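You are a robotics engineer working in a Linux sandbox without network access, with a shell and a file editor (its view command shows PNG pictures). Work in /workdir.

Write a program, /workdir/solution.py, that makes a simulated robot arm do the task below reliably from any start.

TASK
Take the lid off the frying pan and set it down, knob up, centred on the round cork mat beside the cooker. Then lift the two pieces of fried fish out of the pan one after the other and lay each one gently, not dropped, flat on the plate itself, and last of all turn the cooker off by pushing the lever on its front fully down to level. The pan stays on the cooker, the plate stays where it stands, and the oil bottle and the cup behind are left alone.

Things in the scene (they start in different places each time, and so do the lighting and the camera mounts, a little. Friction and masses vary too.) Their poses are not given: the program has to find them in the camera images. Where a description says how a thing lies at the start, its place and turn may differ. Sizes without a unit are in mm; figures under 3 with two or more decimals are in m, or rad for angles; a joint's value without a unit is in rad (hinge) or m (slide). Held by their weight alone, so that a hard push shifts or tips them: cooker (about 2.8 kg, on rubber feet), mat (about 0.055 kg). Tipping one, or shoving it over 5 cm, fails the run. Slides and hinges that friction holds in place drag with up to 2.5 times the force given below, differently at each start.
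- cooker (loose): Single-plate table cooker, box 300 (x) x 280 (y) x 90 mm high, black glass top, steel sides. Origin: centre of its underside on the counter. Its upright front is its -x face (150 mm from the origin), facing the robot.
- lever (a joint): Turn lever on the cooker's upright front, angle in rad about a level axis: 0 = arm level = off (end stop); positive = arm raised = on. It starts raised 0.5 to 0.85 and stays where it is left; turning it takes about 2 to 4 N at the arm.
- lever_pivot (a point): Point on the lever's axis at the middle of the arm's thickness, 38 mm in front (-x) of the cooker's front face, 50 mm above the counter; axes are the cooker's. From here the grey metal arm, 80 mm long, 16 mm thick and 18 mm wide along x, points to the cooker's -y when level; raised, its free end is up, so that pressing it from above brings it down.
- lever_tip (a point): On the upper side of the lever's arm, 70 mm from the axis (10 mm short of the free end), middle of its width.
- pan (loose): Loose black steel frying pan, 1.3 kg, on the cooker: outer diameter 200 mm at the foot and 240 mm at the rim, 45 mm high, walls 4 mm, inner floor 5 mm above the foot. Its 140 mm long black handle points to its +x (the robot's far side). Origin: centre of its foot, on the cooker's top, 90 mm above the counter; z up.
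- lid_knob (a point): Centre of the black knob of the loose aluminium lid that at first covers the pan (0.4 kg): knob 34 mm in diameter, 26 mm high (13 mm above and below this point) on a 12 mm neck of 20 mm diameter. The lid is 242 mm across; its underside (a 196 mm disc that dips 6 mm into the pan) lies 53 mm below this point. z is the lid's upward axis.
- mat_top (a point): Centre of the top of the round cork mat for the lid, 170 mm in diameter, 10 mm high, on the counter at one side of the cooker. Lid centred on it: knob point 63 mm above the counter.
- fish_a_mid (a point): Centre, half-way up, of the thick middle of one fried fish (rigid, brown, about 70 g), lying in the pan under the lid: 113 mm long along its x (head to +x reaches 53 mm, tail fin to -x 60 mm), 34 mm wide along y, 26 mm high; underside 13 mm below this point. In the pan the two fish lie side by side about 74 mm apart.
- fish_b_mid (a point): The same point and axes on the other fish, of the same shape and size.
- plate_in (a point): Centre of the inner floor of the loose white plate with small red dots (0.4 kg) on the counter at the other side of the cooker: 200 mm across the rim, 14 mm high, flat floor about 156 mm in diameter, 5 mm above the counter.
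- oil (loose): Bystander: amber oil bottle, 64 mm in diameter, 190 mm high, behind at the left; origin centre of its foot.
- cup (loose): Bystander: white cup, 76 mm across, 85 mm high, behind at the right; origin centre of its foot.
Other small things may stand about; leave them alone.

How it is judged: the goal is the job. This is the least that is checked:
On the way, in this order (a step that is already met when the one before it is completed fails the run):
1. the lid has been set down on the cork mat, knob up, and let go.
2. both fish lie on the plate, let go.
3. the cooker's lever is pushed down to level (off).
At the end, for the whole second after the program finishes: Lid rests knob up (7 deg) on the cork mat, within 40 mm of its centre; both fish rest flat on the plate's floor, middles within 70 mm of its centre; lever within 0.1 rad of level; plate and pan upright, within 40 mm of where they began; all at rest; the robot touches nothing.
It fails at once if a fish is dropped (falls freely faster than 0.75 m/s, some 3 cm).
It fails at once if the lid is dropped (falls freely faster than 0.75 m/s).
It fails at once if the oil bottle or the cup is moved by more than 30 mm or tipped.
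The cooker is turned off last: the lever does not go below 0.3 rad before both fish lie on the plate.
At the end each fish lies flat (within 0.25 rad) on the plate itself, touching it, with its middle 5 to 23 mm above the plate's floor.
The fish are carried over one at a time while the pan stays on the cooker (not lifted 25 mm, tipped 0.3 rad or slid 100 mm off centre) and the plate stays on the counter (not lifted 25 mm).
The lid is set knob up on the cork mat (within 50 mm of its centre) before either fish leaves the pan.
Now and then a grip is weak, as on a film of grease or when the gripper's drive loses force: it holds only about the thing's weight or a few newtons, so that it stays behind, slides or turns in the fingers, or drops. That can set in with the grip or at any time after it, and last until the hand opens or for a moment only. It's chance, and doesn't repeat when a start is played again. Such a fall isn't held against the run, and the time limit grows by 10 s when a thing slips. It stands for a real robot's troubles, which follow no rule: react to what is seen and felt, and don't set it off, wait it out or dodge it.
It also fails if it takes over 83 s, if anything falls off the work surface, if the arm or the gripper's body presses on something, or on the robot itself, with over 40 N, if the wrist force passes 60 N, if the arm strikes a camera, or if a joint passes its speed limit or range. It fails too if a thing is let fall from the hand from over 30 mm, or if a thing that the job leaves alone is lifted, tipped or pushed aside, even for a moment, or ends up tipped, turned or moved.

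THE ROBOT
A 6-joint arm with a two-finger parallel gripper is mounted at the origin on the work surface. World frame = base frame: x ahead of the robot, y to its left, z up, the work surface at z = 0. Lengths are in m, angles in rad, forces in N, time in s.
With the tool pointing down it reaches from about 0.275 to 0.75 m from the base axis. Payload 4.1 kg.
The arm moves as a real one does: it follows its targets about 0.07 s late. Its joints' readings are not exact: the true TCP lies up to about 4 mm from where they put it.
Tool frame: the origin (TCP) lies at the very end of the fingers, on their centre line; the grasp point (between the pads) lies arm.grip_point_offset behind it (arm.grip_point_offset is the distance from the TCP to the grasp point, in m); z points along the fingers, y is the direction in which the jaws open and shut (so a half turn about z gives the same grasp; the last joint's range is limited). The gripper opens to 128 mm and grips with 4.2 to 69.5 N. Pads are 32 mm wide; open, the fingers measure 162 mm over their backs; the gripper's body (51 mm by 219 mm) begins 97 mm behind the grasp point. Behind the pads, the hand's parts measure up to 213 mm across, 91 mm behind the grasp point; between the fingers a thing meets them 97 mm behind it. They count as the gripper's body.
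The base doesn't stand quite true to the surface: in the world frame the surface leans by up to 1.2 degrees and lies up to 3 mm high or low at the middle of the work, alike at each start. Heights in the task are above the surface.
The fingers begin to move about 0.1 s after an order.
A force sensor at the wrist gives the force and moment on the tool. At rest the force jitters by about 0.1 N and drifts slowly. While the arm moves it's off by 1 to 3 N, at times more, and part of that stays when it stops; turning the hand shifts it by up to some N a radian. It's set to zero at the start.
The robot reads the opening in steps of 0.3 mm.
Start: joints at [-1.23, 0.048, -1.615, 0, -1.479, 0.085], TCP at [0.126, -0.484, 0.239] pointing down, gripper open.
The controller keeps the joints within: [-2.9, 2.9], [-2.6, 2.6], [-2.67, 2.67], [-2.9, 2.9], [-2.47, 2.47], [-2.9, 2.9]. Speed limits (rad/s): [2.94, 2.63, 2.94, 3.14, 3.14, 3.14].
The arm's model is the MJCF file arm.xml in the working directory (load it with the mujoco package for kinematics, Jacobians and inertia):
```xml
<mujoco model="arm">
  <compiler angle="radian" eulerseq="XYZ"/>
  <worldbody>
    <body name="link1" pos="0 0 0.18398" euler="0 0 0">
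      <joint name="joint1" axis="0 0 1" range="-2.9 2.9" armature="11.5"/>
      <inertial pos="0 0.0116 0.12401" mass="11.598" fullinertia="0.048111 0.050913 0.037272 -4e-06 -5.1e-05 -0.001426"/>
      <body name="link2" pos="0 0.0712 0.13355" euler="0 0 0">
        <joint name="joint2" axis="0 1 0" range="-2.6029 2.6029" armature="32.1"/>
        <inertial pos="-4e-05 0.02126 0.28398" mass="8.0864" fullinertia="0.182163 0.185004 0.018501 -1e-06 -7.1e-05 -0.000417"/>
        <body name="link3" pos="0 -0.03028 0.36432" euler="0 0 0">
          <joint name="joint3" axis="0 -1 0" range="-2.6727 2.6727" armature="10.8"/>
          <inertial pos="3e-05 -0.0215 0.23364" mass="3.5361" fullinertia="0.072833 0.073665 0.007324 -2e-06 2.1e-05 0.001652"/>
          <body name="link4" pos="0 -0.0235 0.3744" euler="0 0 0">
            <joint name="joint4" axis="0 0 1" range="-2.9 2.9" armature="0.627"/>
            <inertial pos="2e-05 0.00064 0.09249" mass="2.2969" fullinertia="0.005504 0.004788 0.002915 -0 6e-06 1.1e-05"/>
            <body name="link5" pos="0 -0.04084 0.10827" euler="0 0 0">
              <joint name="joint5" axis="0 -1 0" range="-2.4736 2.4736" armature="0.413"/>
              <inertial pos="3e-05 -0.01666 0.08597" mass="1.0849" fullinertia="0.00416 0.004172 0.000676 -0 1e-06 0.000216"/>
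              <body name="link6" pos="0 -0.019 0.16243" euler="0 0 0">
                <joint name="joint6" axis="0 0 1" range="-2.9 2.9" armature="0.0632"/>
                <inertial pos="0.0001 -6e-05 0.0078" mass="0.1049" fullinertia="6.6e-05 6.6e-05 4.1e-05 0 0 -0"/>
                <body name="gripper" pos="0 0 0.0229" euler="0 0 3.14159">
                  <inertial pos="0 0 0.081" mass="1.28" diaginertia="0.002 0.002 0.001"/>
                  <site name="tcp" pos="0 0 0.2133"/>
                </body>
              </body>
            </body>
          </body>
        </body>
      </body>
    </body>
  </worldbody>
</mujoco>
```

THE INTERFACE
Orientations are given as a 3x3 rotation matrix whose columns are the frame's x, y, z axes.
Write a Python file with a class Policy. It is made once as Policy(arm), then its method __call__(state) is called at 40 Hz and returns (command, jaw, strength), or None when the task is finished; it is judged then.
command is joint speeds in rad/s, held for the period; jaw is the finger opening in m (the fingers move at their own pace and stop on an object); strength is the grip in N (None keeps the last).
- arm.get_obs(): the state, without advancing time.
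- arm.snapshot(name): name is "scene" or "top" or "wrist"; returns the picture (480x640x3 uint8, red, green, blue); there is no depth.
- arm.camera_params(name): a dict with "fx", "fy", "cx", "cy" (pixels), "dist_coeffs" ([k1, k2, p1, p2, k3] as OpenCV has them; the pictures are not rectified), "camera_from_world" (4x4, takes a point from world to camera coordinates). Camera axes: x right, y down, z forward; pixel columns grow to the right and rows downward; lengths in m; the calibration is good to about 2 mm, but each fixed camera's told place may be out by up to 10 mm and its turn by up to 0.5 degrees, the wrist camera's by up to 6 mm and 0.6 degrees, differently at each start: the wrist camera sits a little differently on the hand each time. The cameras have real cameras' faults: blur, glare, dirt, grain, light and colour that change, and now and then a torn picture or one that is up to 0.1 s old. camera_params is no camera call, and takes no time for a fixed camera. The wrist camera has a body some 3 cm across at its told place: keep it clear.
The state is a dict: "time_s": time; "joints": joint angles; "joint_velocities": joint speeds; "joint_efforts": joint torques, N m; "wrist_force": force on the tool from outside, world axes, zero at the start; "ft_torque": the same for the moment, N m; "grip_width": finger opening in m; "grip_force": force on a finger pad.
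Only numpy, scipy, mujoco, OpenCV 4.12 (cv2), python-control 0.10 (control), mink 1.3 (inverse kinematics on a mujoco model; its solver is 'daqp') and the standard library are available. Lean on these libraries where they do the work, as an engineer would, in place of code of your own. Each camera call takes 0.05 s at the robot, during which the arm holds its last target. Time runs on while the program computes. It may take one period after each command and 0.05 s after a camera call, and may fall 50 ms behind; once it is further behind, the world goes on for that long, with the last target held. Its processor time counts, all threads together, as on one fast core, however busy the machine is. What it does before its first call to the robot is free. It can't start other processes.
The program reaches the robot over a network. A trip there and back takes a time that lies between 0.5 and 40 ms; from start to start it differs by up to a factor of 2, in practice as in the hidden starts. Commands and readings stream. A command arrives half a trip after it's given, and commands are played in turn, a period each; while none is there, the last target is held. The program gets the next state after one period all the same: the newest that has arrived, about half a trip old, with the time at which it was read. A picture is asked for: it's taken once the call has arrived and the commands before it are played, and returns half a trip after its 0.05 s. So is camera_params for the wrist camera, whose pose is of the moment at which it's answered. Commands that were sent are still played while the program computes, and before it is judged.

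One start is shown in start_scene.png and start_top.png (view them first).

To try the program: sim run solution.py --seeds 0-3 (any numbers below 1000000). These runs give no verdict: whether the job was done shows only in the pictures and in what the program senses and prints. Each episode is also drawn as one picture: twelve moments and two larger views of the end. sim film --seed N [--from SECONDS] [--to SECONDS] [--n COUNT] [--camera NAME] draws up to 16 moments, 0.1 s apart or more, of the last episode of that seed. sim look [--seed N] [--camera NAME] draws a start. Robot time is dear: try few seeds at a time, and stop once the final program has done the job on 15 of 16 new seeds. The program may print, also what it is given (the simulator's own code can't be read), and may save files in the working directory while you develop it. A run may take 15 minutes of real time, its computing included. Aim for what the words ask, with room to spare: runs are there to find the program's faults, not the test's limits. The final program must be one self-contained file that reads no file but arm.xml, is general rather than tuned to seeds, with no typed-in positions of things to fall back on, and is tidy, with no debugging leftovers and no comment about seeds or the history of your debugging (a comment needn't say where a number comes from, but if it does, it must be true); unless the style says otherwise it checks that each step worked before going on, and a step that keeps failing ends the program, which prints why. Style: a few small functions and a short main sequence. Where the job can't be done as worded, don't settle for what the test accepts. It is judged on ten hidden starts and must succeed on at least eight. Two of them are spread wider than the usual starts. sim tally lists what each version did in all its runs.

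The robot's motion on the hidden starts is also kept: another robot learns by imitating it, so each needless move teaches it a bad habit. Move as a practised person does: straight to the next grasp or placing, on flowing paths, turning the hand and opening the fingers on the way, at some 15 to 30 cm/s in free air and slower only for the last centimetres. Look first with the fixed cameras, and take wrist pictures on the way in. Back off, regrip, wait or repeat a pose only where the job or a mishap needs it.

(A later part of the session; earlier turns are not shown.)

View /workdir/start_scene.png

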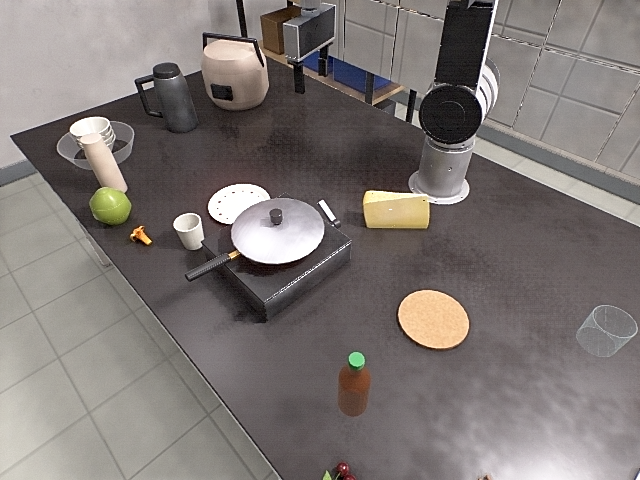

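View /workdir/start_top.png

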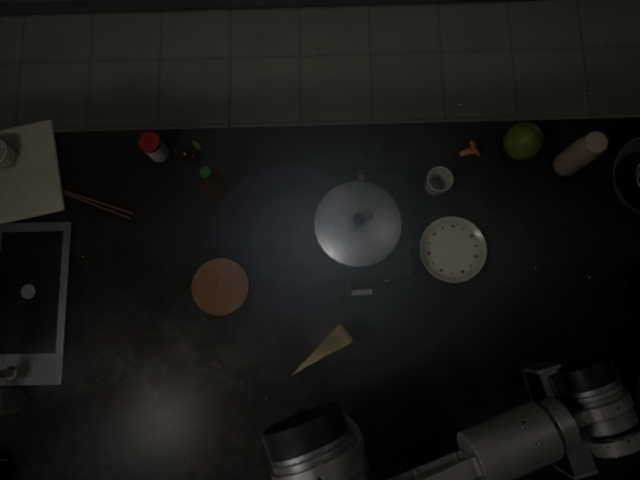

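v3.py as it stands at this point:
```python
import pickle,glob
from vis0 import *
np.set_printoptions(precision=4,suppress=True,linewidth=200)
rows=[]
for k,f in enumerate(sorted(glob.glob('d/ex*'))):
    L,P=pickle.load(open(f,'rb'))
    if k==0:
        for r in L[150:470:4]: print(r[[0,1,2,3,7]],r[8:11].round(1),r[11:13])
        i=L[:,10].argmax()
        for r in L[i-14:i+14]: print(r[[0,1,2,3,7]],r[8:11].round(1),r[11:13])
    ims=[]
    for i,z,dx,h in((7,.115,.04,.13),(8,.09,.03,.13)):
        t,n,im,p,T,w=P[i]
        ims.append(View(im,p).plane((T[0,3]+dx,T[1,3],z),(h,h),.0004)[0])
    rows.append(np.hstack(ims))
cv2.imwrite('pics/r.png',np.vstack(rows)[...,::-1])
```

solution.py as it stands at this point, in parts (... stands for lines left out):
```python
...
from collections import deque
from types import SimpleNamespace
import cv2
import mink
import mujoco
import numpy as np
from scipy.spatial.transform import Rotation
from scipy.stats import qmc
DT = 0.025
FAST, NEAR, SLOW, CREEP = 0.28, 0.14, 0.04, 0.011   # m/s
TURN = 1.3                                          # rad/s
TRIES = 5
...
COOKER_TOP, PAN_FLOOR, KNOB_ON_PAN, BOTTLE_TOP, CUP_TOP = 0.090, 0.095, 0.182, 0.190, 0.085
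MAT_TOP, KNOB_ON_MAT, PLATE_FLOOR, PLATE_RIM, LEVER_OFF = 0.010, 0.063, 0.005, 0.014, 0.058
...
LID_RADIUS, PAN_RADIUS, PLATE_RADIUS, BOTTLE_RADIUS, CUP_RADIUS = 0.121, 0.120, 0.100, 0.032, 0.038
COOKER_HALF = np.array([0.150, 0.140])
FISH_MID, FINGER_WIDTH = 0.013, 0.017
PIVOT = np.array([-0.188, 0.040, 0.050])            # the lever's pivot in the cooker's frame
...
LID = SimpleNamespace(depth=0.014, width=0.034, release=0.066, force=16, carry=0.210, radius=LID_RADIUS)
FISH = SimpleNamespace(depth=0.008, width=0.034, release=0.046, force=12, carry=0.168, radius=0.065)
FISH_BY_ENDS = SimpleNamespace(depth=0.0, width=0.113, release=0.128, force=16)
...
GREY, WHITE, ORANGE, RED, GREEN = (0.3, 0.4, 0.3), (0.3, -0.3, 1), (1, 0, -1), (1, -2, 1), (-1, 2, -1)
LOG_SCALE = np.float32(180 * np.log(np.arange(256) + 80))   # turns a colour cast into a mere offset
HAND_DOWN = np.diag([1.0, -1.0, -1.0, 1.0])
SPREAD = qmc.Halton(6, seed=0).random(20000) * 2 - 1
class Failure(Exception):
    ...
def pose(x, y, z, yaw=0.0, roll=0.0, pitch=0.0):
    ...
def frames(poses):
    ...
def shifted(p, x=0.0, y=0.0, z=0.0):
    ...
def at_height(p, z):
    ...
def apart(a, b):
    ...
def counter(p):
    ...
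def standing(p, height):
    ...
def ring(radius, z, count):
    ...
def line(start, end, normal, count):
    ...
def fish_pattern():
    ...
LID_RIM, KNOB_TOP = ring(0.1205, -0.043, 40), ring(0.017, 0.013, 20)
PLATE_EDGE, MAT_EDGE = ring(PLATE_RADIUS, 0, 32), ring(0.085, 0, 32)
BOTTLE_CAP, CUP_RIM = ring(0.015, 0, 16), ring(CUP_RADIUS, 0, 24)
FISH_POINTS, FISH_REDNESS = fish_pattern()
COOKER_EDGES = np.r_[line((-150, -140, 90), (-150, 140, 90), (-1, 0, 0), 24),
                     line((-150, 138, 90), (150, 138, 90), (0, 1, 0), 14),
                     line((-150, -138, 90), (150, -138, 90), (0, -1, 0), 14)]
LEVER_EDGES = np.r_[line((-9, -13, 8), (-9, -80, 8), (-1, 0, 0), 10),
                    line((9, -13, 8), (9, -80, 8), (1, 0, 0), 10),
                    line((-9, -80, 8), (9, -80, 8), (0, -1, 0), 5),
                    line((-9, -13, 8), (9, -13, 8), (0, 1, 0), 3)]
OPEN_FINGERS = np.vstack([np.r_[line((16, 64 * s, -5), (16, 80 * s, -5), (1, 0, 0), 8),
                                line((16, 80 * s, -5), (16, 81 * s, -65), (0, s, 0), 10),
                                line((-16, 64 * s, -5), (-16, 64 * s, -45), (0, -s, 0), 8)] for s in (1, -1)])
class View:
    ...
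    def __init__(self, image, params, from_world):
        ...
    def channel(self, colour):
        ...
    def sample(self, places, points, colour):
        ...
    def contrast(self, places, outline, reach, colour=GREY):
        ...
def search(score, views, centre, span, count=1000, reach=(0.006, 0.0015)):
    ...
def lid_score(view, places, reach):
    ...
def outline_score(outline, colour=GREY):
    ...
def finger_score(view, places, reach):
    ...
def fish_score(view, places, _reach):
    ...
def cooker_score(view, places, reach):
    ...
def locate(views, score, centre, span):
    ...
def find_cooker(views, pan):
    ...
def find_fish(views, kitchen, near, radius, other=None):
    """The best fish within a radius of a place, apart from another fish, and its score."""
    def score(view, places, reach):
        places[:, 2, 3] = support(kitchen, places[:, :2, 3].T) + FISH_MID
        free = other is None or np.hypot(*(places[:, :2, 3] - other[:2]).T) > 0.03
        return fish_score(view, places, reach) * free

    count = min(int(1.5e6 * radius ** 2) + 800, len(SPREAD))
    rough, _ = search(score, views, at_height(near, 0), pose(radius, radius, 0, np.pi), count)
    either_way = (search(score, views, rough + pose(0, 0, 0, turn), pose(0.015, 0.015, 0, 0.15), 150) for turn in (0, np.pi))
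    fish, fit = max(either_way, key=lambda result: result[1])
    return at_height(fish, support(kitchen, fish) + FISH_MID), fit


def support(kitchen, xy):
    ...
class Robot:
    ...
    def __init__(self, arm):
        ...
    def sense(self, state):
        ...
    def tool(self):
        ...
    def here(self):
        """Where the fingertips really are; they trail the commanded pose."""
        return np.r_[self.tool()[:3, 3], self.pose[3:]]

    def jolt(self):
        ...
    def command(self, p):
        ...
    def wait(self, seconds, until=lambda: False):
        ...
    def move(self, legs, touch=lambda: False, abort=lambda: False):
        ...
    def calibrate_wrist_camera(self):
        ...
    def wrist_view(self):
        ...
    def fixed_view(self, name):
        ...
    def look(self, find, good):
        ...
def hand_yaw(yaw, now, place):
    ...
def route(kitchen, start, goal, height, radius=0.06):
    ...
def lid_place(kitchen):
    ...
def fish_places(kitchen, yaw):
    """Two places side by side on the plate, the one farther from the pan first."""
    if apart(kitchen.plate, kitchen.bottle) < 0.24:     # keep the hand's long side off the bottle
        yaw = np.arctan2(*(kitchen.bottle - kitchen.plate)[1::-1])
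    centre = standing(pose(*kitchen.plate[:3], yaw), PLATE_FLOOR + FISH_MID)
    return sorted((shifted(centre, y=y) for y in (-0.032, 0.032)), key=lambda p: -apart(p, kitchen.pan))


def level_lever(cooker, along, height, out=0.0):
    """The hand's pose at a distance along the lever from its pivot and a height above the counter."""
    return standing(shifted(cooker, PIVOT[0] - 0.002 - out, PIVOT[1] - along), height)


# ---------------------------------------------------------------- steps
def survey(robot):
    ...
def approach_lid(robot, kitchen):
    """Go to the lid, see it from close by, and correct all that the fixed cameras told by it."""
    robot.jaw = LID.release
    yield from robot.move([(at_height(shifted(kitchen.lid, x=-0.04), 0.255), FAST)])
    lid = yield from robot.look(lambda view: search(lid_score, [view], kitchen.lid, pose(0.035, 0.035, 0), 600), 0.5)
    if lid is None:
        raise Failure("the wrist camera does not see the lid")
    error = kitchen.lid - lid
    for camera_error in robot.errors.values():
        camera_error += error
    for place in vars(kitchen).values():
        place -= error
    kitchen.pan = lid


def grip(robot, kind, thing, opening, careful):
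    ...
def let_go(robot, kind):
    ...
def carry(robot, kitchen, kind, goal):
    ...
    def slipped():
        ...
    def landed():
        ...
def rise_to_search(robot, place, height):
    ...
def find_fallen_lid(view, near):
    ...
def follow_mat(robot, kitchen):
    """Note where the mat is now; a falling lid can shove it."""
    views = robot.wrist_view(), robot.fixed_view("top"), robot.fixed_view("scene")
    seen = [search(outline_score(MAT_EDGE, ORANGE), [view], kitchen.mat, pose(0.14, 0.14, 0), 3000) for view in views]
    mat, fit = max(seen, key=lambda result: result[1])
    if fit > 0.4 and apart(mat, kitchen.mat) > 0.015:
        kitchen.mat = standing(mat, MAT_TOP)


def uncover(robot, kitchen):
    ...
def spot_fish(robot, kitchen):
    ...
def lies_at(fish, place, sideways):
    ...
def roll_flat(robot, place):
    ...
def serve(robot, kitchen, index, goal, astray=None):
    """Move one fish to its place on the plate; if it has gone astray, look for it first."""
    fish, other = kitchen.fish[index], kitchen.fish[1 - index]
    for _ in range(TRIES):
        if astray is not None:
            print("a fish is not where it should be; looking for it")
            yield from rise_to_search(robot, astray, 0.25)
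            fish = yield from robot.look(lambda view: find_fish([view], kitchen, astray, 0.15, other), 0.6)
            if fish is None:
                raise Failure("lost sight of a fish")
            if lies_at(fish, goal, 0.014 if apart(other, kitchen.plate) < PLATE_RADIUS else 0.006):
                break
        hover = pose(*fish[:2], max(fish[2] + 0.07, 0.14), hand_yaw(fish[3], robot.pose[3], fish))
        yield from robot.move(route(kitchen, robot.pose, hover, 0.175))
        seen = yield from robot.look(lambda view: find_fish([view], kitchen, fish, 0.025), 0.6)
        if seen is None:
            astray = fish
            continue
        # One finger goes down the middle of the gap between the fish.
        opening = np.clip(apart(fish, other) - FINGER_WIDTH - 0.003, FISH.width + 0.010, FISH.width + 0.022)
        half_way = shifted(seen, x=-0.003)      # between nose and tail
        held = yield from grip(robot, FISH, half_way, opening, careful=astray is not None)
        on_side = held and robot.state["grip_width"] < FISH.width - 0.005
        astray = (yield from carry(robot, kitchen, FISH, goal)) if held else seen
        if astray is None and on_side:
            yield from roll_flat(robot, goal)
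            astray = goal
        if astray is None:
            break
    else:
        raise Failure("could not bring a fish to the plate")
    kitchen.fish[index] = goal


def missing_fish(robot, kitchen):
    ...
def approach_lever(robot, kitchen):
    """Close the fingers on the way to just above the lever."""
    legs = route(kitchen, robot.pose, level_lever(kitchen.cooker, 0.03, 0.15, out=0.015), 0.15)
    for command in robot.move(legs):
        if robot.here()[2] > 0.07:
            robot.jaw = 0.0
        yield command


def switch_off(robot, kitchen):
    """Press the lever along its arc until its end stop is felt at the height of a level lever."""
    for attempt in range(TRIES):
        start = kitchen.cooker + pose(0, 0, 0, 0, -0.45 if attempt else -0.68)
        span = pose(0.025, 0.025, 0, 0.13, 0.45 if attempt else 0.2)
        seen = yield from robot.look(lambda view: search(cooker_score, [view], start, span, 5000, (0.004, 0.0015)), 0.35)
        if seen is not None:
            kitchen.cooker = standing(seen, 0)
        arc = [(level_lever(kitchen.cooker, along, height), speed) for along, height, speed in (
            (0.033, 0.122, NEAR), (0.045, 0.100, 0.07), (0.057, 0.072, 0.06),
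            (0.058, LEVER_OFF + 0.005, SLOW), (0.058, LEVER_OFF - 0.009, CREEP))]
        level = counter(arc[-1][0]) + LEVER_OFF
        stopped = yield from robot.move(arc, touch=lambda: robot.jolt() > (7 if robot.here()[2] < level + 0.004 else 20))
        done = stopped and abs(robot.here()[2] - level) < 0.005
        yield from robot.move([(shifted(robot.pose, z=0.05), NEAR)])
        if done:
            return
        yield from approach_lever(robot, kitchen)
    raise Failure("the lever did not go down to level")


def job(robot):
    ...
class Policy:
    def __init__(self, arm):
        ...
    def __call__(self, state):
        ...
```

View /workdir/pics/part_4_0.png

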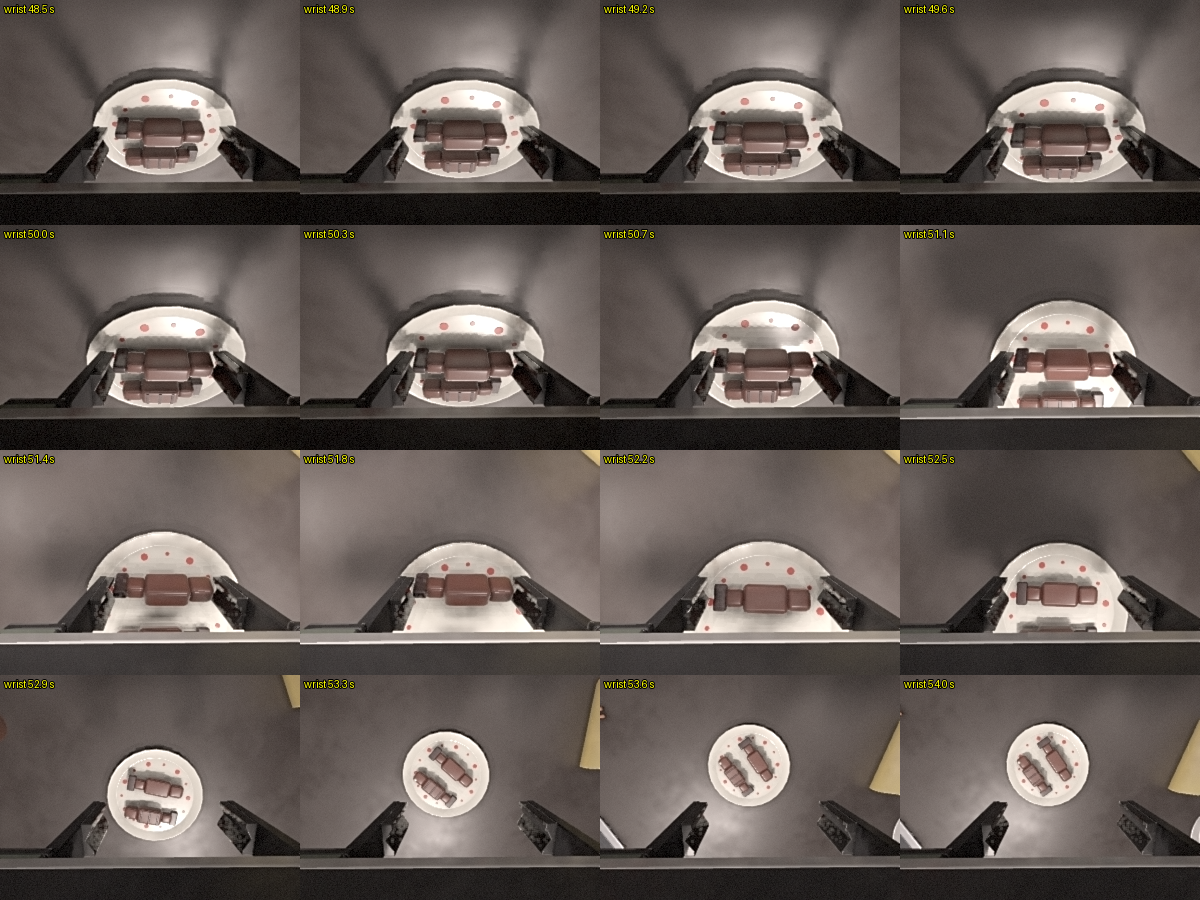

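```bash
cd /workdir; cat > t7.py <<'E'
import pickle,glob,numpy as np
from solution import *
o=[]
for f in sorted(glob.glob('d/run*')):
    L,P,K=pickle.load(open(f,'rb'))
    if not K or L[-1,0]<25: continue
    r=[]
    for i,j in((1,-2),(2,-1)):
        v=View(P[j][1],P[i][2],P[i][3]);r.append(search(outline_score(MAT_EDGE,ORANGE),[v],K['mat'],pose(.14,.14,0),3000)[1])
    o.append(r)
print(np.round(o,2).T)
E
python t7.py
python - <<'E'
s=open('solution.py').read()
def rep(a,b):
    global s
    assert s.count(a)==1,a
    s=s.replace(a,b)
s=s.replace("level_lever","over_lever")
rep("600), 0.5)","600), 0.4)")
rep("if fit > 0.4 and apart(mat","if fit > 0.5 and apart(mat")
rep('''    either_way = (search(score, views, rough + pose(0, 0, 0, turn), pose(0.015, 0.015, 0, 0.15), 150) for turn in (0, np.pi))
''','''    either_way = [search(score, views, rough + pose(0, 0, 0, turn), pose(0.015, 0.015, 0, 0.15), 150)
                  for turn in (0, np.pi)]
''')
rep('''        seen = yield from robot.look(lambda view: search(cooker_score, [view], start, span, 5000, (0.004, 0.0015)), 0.35)
''','''        seen = yield from robot.look(
            lambda view: search(cooker_score, [view], start, span, 5000, (0.004, 0.0015)), 0.35)
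''')
rep('''        stopped = yield from robot.move(arc, touch=lambda: robot.jolt() > (7 if robot.here()[2] < level + 0.004 else 20))
''','''        stopped = yield from robot.move(
            arc, touch=lambda: robot.jolt() > (7 if robot.here()[2] < level + 0.004 else 20))
''')
rep('"""Where the fingertips really are; they trail the commanded pose."""','"""Where the joint readings put the fingertips; they trail the commanded pose."""')
open('solution.py','w').write(s)
E
awk 'length>120' solution.py; wc -l solution.py; sed -n 326,385p solution.py
```

```text
[[0.14 0.08 0.1  0.1  0.11 0.09 0.26 0.12 0.06 0.15 0.18 0.12 0.41 0.14
  0.42 0.1  0.14 0.18 0.09 0.   0.14 0.11 0.3  0.17 0.1  0.1  0.17 0.11
  0.08 0.1 ]
 [0.14 0.12 0.09 0.1  0.11 0.06 0.07 0.18 0.09 0.09 0.09 0.16 0.41 0.08
  0.26 0.1  0.13 0.13 0.14 0.3  0.08 0.14 0.07 0.09 0.08 0.08 0.09 0.09
  0.07 0.11]]
690 solution.py
        return False

    def calibrate_wrist_camera(self):
        """Correct the wrist camera's told place by where it sees the open fingers."""
        self.wrist_params = self.arm.camera_params("wrist")
        self.wrist_from_tool = self.wrist_params["camera_from_world"] @ self.tool()
        for _ in range(2):
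            view = View(self.arm.snapshot("wrist"), self.wrist_params, self.wrist_from_tool)
            error, fit = search(finger_score, [view], np.zeros(6), pose(0.008, 0.008, 0.005), 600, (0.003, 0.001))
            if fit > 0.55:
                self.wrist_from_tool = self.wrist_from_tool @ frames(error)
                return

    def wrist_view(self):
        image = self.arm.snapshot("wrist")[:375]    # the hand's body fills the rows below
        self.sense(self.arm.get_obs())
        return View(image, self.wrist_params, self.wrist_from_tool @ np.linalg.inv(self.tool()))

    def fixed_view(self, name):
        params = self.arm.camera_params(name)
        return View(self.arm.snapshot(name), params, params["camera_from_world"] @ frames(self.errors[name]))

    def look(self, find, good):
        """Let the arm settle, then return the pose that find(wrist view) sees well, or None."""
        for _ in range(3):
            yield from self.wait(0.125)
            found, fit = find(self.wrist_view())
            if fit > good:
                return found
        return None


# ---------------------------------------------------------------- planning

def hand_yaw(yaw, now, place):
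    """Of the two hand turns that give the same grasp, the nearer that the last joint allows."""
    options = yaw + np.pi * np.arange(-3, 4)
    options = options[abs(options - np.arctan2(place[1], place[0])) < 2.3]
    return options[np.argmin(abs(options - now))]


def route(kitchen, start, goal, height, radius=0.06):
    """Legs that go up from start, across at a height and round the bottle, and down to goal."""
    length = apart(start, goal) + 1e-6
    height = max(start[2], goal[2], min(height, start[2] + 0.07 + length))
    rise, fall = (min(0.35 * (height - p[2]), 0.06, length / 3) for p in (start, goal))
    passing = (kitchen.bottle - start)[:2] @ (goal - start)[:2] / length
    room = radius + BOTTLE_RADIUS + 0.03
    across = []
    for distance in (rise, np.clip(passing, rise, length - fall), length - fall):
        p = at_height(start + (goal - start) * distance / length, height)
        p[:2] += (p - kitchen.bottle)[:2] * max(room / apart(p, kitchen.bottle) - 1, 0)
        across.append(p)
    return [(p, FAST) for p in (at_height(start, height - rise), *across, at_height(goal, height - fall), goal)]


def lid_place(kitchen):
    """The mat's centre, or as near to it as the lid fits beside the cup, the bottle and the cooker."""
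    inside = np.linalg.inv(frames(kitchen.cooker)) @ np.r_[kitchen.mat[:3], 1]
    cooker_edge = shifted(kitchen.cooker, *np.clip(inside[:2], -COOKER_HALF, COOKER_HALF))
```

```bash
cd /workdir; sim run solution.py --seeds 200-207 --film; cat > mo.py <<'E'
import cv2,glob,sys,numpy as np,os
ims=[]
for s in range(int(sys.argv[1]),int(sys.argv[2])+1):
    f=max(glob.glob(f'pics/film_*_{s}.png'),key=os.path.getmtime);im=cv2.imread(f)
    a=np.hstack([im[675+150:675+330,100:500],cv2.resize(im[675+110:675+360,690:1130],None,fx=1.3,fy=1.3)[:325]][1:]);w=cv2.resize(im[675+100:675+425,130:470],(340,325))
    a=np.hstack([a,w]);cv2.putText(a,str(s),(5,20),0,.7,(0,255,255),2);ims.append(a)
cv2.imwrite('pics/r.png',np.vstack([np.hstack(ims[i:i+2]) for i in range(0,len(ims),2)]))
E
python mo.py 200 207
```

View /workdir/pics/r.png

```text
seed 200: ran (33.22 s, 0.23 s of it while the program computed)
  peaks (forces smoothed over 0.04 s; joint_speed as a share of its limit): {'wrist_N': 22.12, 'joint_speed': 0.3}
seed 201: ran (32.15 s, 0.38 s of it while the program computed)
  peaks (forces smoothed over 0.04 s; joint_speed as a share of its limit): {'wrist_N': 18.57, 'joint_speed': 0.35}
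seed 202: ran (30.72 s, 0.51 s of it while the program computed)
  peaks (forces smoothed over 0.04 s; joint_speed as a share of its limit): {'wrist_N': 19.2, 'joint_speed': 0.36}
seed 203: ran (37.59 s, 0.37 s of it while the program computed)
  peaks (forces smoothed over 0.04 s; joint_speed as a share of its limit): {'wrist_N': 18.29, 'joint_speed': 0.35}
  printed:
    the lid did not arrive as expected; looking for it
seed 204: ran (32.67 s, 0.39 s of it while the program computed)
  peaks (forces smoothed over 0.04 s; joint_speed as a share of its limit): {'wrist_N': 32.17, 'joint_speed': 0.28}
seed 205: ran (32.62 s, 0.63 s of it while the program computed)
  peaks (forces smoothed over 0.04 s; joint_speed as a share of its limit): {'wrist_N': 18.06, 'joint_speed': 0.3}
seed 206: ran (33.28 s, 0.38 s of it while the program computed)
  peaks (forces smoothed over 0.04 s; joint_speed as a share of its limit): {'wrist_N': 21.16, 'joint_speed': 0.33}
seed 207: ran (31.57 s, 0.17 s of it while the program computed)
  peaks (forces smoothed over 0.04 s; joint_speed as a share of its limit): {'wrist_N': 23.68, 'joint_speed': 0.28}
seed 200 drawn, picture: /workdir/pics/film_76_200.png
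seed 201 drawn, picture: /workdir/pics/film_76_201.png
seed 202 drawn, picture: /workdir/pics/film_76_202.png
seed 203 drawn, picture: /workdir/pics/film_76_203.png
seed 204 drawn, picture: /workdir/pics/film_76_204.png
seed 205 drawn, picture: /workdir/pics/film_76_205.png
seed 206 drawn, picture: /workdir/pics/film_76_206.png
seed 207 drawn, picture: /workdir/pics/film_76_207.png
8 run
```

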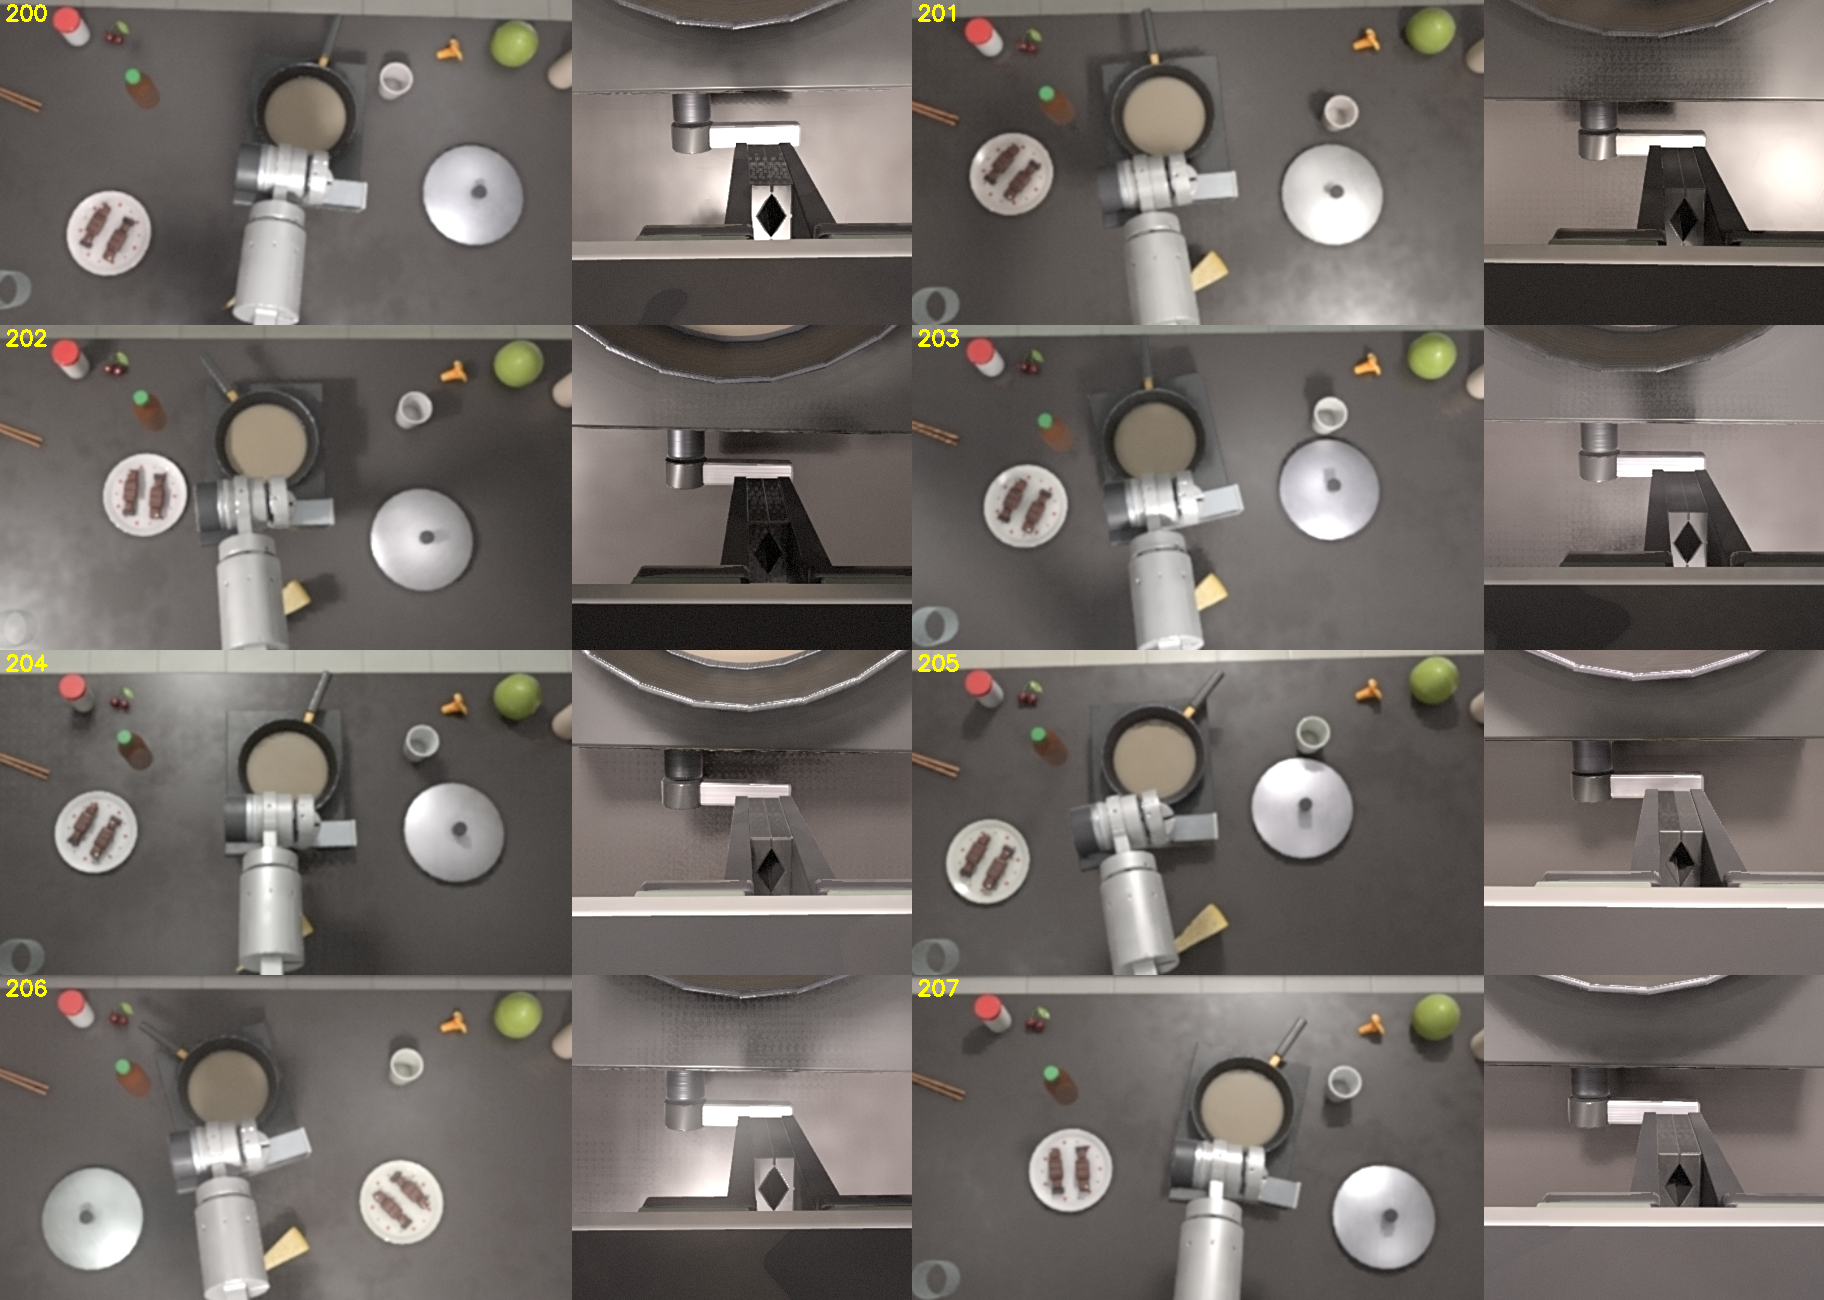

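```bash
cd /workdir; sim film --seed 203 --from 4.5 --to 14.5 --n 16 --camera scene; sim run solution.py --seeds 208-215 --film | grep -v drawn; python mo.py 208 215; ls -t pics | grep part | head -1
```

View /workdir/pics/r.png

View /workdir/pics/part_5_203.png

View /workdir/pics/film_76_204.png

```text
picture: /workdir/pics/part_5_203.png
seed 208: ran (32.08 s, 0.56 s of it while the program computed)
  peaks (forces smoothed over 0.04 s; joint_speed as a share of its limit): {'wrist_N': 20.88, 'joint_speed': 0.31}
seed 209: ran (30.47 s, 0.22 s of it while the program computed)
  peaks (forces smoothed over 0.04 s; joint_speed as a share of its limit): {'wrist_N': 17.11, 'joint_speed': 0.29}
seed 210: ran (35.13 s, 0.29 s of it while the program computed)
  peaks (forces smoothed over 0.04 s; joint_speed as a share of its limit): {'wrist_N': 18.38, 'joint_speed': 0.25}
seed 211: ran (39.09 s, 0.37 s of it while the program computed)
  peaks (forces smoothed over 0.04 s; joint_speed as a share of its limit): {'wrist_N': 16.86, 'joint_speed': 0.22}
  printed:
    the lid did not arrive as expected; looking for it
seed 212: ran (32.75 s, 0.47 s of it while the program computed)
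  peaks (forces smoothed over 0.04 s; joint_speed as a share of its limit): {'wrist_N': 19.56, 'joint_speed': 0.31}
seed 213: ran (31.56 s, 0.57 s of it while the program computed)
  peaks (forces smoothed over 0.04 s; joint_speed as a share of its limit): {'wrist_N': 19.7, 'joint_speed': 0.3}
seed 214: ran (33.51 s, 0.31 s of it while the program computed)
  peaks (forces smoothed over 0.04 s; joint_speed as a share of its limit): {'wrist_N': 17.15, 'joint_speed': 0.3}
seed 215: ran (33.82 s, 0.48 s of it while the program computed)
  peaks (forces smoothed over 0.04 s; joint_speed as a share of its limit): {'wrist_N': 18.73, 'joint_speed': 0.25}
8 run
part_5_203.png
```

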